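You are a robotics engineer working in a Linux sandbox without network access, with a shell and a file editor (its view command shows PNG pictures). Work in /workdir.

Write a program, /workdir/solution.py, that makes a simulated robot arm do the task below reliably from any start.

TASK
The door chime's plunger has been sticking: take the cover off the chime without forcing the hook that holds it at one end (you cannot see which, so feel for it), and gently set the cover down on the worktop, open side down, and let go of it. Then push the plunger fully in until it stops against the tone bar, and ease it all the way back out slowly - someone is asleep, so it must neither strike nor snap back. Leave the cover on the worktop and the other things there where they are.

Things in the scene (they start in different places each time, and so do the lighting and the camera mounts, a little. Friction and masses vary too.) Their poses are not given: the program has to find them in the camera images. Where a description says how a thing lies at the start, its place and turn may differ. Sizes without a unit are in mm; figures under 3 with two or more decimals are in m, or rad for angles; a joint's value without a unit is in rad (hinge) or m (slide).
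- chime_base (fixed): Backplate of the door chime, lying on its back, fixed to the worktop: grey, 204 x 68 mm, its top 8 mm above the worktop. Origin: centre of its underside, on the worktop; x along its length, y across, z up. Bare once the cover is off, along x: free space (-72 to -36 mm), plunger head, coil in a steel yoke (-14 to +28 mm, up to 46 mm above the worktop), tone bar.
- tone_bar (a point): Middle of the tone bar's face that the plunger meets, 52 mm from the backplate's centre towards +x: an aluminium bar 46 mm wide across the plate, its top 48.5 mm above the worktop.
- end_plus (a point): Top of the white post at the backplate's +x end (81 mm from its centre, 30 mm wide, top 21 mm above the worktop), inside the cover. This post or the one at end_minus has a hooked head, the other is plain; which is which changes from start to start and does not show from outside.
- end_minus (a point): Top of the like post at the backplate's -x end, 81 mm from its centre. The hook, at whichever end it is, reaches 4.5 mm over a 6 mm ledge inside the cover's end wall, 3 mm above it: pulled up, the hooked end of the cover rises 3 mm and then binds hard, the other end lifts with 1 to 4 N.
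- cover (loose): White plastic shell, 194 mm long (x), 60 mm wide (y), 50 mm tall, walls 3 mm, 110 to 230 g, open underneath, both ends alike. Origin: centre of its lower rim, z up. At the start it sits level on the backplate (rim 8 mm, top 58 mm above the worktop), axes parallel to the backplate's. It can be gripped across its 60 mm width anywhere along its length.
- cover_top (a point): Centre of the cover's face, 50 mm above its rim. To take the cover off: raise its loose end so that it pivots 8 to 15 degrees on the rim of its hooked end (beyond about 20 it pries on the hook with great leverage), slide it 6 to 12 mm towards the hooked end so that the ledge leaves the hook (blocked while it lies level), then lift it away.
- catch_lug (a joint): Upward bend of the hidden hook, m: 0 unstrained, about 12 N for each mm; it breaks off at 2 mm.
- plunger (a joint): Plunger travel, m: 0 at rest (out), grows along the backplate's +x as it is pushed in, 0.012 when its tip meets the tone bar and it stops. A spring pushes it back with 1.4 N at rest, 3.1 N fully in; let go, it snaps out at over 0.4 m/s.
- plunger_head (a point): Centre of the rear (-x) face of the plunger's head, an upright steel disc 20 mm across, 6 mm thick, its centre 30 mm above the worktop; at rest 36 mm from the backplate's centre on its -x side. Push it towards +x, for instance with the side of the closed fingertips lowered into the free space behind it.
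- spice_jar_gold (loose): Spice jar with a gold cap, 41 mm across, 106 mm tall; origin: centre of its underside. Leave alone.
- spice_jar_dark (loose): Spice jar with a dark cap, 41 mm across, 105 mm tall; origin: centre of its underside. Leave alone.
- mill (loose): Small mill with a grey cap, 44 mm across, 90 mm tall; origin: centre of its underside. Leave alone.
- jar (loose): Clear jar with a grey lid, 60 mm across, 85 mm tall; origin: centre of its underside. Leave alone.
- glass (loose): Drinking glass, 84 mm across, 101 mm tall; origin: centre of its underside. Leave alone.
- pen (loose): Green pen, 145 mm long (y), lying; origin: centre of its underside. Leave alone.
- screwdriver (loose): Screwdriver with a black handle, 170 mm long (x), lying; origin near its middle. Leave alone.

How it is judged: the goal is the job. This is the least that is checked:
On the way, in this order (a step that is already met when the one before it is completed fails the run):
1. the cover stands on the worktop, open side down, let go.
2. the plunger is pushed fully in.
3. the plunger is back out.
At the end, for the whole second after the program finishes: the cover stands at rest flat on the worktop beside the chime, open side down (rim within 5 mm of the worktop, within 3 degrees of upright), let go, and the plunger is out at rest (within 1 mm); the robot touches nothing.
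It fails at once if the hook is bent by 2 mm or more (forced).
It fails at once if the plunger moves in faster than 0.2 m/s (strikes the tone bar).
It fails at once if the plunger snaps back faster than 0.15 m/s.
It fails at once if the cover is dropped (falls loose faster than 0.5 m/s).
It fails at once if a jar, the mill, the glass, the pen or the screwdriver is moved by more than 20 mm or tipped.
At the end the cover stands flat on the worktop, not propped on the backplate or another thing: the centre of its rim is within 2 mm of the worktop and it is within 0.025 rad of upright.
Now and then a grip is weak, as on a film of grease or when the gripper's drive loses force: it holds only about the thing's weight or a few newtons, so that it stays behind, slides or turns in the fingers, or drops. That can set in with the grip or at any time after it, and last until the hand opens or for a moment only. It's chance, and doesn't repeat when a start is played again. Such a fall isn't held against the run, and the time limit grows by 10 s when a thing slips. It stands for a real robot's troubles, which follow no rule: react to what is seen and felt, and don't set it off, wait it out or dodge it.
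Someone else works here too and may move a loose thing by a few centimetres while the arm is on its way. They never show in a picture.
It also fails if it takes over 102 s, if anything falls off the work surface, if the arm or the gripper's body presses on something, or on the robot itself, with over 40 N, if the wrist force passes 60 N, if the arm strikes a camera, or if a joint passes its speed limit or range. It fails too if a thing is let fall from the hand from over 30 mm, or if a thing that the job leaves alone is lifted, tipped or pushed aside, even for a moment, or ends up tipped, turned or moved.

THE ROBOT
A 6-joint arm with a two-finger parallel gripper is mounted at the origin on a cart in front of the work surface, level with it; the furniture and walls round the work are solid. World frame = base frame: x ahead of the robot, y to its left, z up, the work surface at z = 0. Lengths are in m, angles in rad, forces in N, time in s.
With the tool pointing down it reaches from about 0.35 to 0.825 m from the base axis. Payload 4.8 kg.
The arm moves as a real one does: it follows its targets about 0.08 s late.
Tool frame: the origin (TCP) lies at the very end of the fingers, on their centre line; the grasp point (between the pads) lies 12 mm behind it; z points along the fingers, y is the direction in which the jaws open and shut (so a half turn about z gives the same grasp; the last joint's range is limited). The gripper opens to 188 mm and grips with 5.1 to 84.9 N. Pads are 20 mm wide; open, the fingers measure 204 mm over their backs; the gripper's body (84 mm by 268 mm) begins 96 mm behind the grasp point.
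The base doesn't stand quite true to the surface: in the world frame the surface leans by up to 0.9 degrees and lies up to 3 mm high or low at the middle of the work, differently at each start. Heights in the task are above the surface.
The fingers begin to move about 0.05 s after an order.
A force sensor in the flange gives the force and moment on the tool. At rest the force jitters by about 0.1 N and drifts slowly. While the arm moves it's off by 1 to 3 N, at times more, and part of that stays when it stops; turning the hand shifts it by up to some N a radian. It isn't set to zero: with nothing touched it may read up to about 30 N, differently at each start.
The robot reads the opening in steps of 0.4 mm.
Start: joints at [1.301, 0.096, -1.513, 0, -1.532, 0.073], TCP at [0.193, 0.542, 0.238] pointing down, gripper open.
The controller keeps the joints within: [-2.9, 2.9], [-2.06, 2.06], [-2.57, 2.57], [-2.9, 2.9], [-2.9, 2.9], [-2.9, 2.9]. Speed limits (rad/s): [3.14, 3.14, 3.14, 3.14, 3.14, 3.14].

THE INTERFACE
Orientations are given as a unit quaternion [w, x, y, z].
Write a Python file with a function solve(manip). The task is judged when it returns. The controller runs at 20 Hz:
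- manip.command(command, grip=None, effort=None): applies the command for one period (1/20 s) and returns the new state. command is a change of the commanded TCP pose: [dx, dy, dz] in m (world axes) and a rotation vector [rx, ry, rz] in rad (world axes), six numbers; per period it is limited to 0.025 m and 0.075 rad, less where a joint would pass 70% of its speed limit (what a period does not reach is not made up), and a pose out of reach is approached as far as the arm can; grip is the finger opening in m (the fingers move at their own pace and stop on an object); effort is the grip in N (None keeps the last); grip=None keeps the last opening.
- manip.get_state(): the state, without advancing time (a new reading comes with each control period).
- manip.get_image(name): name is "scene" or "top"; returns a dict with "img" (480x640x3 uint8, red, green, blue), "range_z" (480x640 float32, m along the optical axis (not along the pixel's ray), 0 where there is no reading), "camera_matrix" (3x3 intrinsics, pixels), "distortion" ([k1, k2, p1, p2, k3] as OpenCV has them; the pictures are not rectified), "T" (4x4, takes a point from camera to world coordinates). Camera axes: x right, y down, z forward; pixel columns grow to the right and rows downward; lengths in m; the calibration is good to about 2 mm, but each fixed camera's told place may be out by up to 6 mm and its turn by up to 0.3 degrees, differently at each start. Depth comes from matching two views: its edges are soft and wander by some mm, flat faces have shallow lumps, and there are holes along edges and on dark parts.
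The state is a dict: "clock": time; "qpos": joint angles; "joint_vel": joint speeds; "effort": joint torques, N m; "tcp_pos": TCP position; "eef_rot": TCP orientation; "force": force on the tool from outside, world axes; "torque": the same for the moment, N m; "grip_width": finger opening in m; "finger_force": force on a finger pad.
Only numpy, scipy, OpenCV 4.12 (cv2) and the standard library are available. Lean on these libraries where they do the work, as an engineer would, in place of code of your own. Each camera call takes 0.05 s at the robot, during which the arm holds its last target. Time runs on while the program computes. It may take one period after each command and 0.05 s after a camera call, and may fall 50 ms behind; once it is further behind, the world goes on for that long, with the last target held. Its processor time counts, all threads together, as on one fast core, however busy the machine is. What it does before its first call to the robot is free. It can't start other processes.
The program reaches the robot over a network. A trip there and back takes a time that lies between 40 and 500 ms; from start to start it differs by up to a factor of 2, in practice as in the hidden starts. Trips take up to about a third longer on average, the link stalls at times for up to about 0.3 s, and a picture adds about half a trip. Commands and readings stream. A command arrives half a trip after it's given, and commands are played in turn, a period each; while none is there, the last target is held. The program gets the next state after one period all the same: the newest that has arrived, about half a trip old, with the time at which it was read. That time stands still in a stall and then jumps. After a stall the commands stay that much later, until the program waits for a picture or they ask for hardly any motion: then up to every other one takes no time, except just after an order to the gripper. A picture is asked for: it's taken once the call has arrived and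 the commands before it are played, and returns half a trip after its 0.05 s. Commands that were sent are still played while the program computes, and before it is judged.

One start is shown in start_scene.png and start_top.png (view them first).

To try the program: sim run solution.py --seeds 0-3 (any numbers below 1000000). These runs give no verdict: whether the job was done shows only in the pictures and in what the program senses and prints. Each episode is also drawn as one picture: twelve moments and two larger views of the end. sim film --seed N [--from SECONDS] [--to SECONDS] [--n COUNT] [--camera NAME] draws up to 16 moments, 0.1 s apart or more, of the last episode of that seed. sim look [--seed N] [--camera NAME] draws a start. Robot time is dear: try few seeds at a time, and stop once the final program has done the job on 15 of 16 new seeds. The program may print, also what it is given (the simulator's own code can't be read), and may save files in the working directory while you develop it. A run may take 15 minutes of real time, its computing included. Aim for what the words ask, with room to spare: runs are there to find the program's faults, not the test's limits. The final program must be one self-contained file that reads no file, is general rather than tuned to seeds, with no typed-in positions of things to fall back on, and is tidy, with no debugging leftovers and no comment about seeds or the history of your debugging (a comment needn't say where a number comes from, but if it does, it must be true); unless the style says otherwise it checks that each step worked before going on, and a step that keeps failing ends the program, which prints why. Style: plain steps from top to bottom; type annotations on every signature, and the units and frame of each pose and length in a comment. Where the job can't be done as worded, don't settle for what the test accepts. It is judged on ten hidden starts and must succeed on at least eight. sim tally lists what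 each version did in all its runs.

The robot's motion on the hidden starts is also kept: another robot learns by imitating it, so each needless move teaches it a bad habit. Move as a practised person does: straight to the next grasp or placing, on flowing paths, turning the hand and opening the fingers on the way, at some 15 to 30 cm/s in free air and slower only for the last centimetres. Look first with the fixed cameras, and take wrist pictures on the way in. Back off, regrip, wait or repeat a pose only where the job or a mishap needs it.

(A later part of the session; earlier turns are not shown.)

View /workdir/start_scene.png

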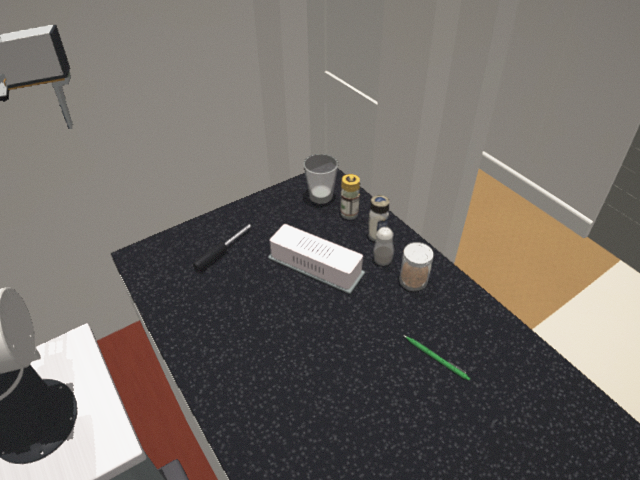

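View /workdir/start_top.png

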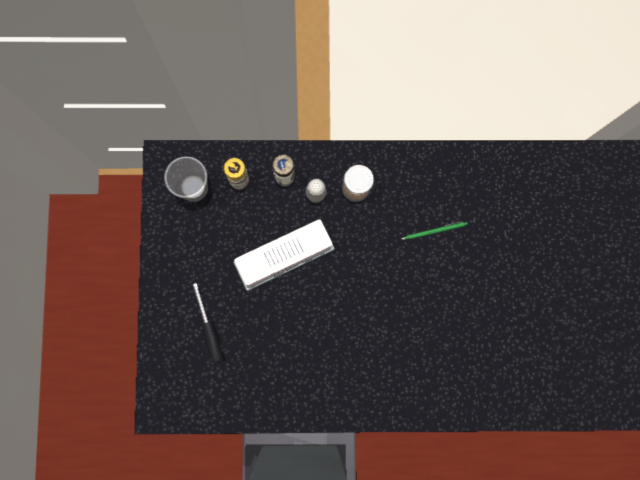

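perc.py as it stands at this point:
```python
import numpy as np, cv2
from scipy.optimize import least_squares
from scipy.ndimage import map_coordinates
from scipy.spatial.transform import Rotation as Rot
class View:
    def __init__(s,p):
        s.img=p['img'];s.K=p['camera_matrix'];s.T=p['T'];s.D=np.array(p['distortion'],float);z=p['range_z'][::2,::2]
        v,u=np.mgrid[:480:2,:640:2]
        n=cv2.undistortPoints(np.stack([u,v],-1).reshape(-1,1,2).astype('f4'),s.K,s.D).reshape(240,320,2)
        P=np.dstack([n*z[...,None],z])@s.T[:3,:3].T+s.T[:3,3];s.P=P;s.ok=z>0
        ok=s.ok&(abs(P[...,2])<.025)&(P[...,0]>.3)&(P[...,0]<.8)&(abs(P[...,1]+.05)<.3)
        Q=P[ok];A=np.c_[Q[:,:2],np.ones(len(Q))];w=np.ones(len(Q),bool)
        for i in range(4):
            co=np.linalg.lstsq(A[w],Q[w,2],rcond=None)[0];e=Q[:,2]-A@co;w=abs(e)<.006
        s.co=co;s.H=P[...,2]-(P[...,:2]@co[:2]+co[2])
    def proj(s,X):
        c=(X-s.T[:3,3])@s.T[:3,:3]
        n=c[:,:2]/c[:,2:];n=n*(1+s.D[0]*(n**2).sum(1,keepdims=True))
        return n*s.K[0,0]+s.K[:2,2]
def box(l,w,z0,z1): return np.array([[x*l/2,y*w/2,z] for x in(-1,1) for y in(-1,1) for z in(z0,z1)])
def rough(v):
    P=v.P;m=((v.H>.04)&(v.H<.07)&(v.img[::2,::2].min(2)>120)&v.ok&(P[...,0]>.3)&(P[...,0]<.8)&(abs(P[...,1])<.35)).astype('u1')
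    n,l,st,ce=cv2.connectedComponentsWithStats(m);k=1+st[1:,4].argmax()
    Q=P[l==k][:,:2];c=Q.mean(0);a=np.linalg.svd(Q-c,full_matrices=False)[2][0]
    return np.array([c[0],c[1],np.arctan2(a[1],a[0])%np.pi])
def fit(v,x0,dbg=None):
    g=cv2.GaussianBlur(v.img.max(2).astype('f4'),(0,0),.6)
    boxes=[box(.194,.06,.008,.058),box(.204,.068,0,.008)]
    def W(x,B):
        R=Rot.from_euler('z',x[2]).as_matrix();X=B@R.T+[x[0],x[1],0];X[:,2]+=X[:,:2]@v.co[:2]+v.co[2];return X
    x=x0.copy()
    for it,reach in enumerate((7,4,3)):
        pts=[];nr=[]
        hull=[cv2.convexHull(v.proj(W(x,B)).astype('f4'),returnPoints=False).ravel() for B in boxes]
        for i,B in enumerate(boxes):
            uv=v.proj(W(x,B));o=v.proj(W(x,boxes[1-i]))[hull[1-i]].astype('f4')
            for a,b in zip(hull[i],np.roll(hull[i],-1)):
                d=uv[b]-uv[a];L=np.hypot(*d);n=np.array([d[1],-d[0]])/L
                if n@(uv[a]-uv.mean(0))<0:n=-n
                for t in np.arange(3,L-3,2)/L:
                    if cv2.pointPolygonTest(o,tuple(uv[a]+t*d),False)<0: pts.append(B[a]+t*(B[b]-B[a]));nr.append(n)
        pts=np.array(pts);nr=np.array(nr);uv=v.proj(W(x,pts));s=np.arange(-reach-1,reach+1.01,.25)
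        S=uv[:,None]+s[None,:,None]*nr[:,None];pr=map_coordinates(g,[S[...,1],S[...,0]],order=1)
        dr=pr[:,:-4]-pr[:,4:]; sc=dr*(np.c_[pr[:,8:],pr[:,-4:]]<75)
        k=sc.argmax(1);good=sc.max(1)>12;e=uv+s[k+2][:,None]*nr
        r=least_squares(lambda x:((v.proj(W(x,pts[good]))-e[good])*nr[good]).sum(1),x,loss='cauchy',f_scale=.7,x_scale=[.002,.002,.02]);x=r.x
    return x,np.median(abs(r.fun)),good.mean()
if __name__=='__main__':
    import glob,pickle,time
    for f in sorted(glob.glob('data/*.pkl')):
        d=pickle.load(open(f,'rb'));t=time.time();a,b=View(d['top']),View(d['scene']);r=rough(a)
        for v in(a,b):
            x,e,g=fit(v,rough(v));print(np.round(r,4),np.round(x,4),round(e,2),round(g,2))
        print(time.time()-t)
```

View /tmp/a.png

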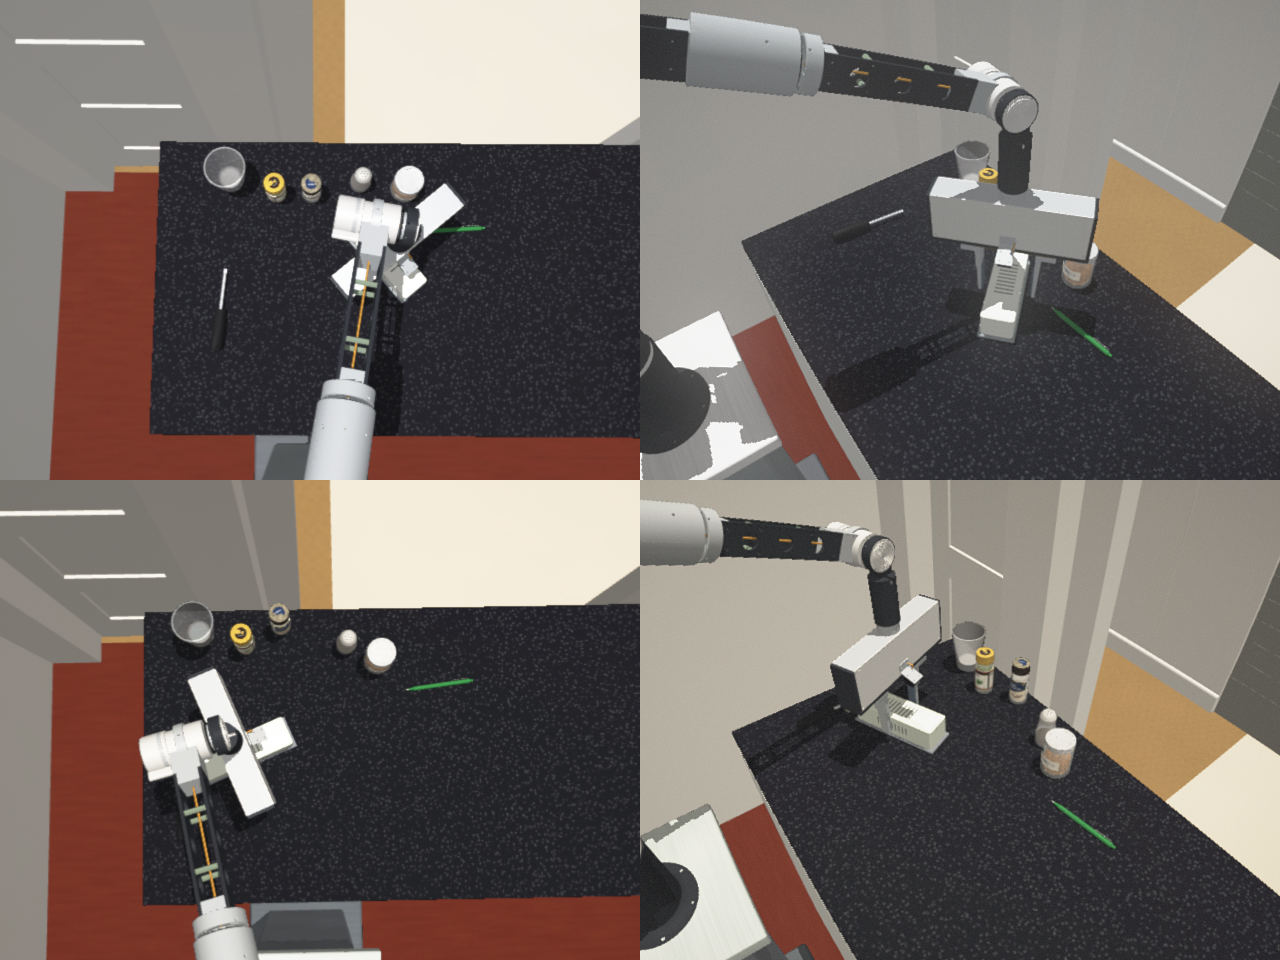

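```bash
cd /workdir; python3 -c "import scipy,numpy;print(scipy.__version__,numpy.__version__)
from scipy.spatial.transform import RigidTransform"
cat > rec.py <<'E'

import pickle as _pk
_solve = solve
class _Rec:
    def __init__(s,m): s.m=m; s.log=[]; s.pics=[]
    def get_state(s): return s.m.get_state()
    def get_image(s,n):
        p=s.m.get_image(n); s.pics.append((n,s.m.get_state(),p)); return p
    def command(s,c,grip=None,effort=None):
        import sys
        f=sys._getframe(1); names=[]
        while f and f.f_code.co_name!='solve': names.append(f.f_code.co_name); f=f.f_back
        st=s.m.command(c,grip,effort); arm=sys._getframe(1).f_locals['self']
        s.log.append(dict(st,c=np.array(c),grip=grip,eff=effort,tag='/'.join(n for n in names[::-1] if n not in('step','follow','move')),tare=arm.tare.copy(),L=sys._getframe(2).f_lineno)); return st
def solve(manip):
    r=_Rec(manip)
    try: _solve(r)
    finally:
        key=int(r.pics[0][2]['img'][::7,::7].astype(int).sum())%100000
        _pk.dump((r.log,r.pics),open(f'logs/r{key}.pkl','wb')); print('log',key)
E
cat > exp2.py <<'E'
import numpy as np
E
cat perc.py | sed '/^if __name__/,$d' | sed 's/sc=dr\*(np.c_\[pr\[:,8:\],pr\[:,-4:\]\]<75)/sc=dr*(np.c_[pr[:,8:],pr[:,-4:]]<pr.min(1,keepdims=True)+25)/' > exp2.py
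sed -n '/^import pickle/,/^def solve/p' exp1.py >> exp2.py; cat >> exp2.py <<'E'
    a=A(m);a.pic('start');a.p=np.array([.193,.542,.238]);a.R=Rot.from_euler('z',1.228)*Rot.from_euler('x',np.pi)
    vs=[View(a.pics['start'][c]) for c in('top','scene')];xs=[fit(v,rough(v))[0] for v in vs];print(xs)
    x=np.mean(xs,0);z=np.mean([v.co@[x[0],x[1],1] for v in vs])*.4
    Rc=Rot.from_euler('z',x[2]);R=Rc*Rot.from_euler('x',np.pi);o=np.array([x[0],x[1],z])
    try:
        a.tag='go';a.move(o+[0,0,.1],R,3,grip=.09,effort=50)
        a.tag='down';a.move(o+[0,0,.03],R,.9);a.wait(15)
        f0=np.mean([l['force'] for l in a.log[-3:]],0);m0=np.mean([l['torque'] for l in a.log[-3:]],0);p0=a.s['tcp_pos']
        def W():
            F=Rc.inv().apply(a.s['force']-f0);M=Rc.inv().apply(a.s['torque']-m0);return F,M[1]+.275*F[0]
        a.tag='close';a.wait(18,grip=0.)
        dy=Rc.inv().apply(a.s['tcp_pos']-p0)[1];print('dy',dy,W())
        o=o+Rc.apply([0,dy*1.1,0]);a.tag='relax';a.move(o+[0,0,.03],R,.2);a.wait(8)
        a.tag='lift'
        for i in range(50):
            a.step(a.p+[0,0,.0002])
            if W()[0][2]<-14:break
        a.tag='hold';a.wait(14);print(W());h=np.sign(W()[1])
        def pose(th,hand,dx,dz):
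            g=Rot.from_euler('y',h*th).apply([-h*.097,0,.034])+[h*(.097+dx),0,.008+dz];Rh=Rc*Rot.from_euler('y',h*hand)*Rot.from_euler('x',np.pi)
            return o+Rc.apply(g)+Rh.apply([0,0,.012]),Rh
        a.tag='pivot';a.move(*pose(.2,.17,0,0),1.2);a.wait(10);a.pic('pivot')
        a.tag='slide';a.move(*pose(.2,.17,.010,0),.8);a.wait(10)
        a.tag='free';a.move(*pose(.2,.17,.010,.008),.8);a.wait(12);print(W())
        if W()[0][2]<-5.5: return
        a.tag='up';a.move(*pose(0.0,-.03,.01,.07),1.2)
        d=Rc.apply([0,.115,0]);d*=-np.sign(d[0]);a.tag='over';a.move(a.p+d,a.R,1);a.pic('carry')
        a.tag='lower';a.move(np.r_[a.p[:2],z+.022+.012],R,1,effort=20)
        for i in range(40):
            a.tag='touch';a.step(a.p-[0,0,.0005])
            if W()[0][2]>5:break
        a.wait(10);a.tag='open';a.wait(1,grip=.09);a.pic('placed');a.move(a.p+[0,0,.06],R,1);a.pic('above')
        a.move(np.array([.4,.3,.2]),R,2);a.pic('away')
    finally:
        pickle.dump((a.log,a.pics,x,z),open(f'logs/e2_{x[0]:.3f}.pkl','wb'))
E
sim run exp2.py --seeds 1-2; ls logs
```

```text
1.16.1 2.3.5
seed 1: ran (29.47 s, 0.07 s of it while the program computed)
  peaks (forces smoothed over 0.04 s; joint_speed as a share of its limit): {'wrist_N': 26.3, 'joint_speed': 0.31}
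  printed:
    [array([0.56171289, 0.12015428, 1.97426127]), array([0.56866771, 0.11542722, 1.97214992])]
    dy 0.0002902504708324081 (array([0.17466946, 1.94255245, 1.26388019]), np.float64(0.03093361480249449))
    (array([ -4.06319215,   2.51195677, -11.37924415]), np.float64(-0.8753452713435869))
    (array([-1.05675893,  0.32244397, -3.13273996]), np.float64(0.01298852942609413))
seed 2: ran (29.97 s, 0.07 s of it while the program computed)
  peaks (forces smoothed over 0.04 s; joint_speed as a share of its limit): {'wrist_N': 7.37, 'joint_speed': 0.23}
  printed:
    [array([0.60117766, 0.04048402, 1.1346712 ]), array([0.5945273 , 0.04585505, 1.13312836])]
    dy 0.0001270074631113323 (array([-0.08181012, -0.26961061, -0.10480805]), np.float64(-0.03442745336070622))
    (array([-0.15785763, -0.20177933, -1.93814961]), np.float64(-0.042325910135282516))
    (array([ 0.53871798, -0.97435493,  1.16379156]), np.float64(0.272523616202174))
seed 1 drawn, picture: /workdir/pics/film_10_1.png
seed 2 drawn, picture: /workdir/pics/film_10_2.png
2 run
e1_0.565.pkl
e1_0.619.pkl
e2_0.565.pkl
e2_0.598.pkl
```

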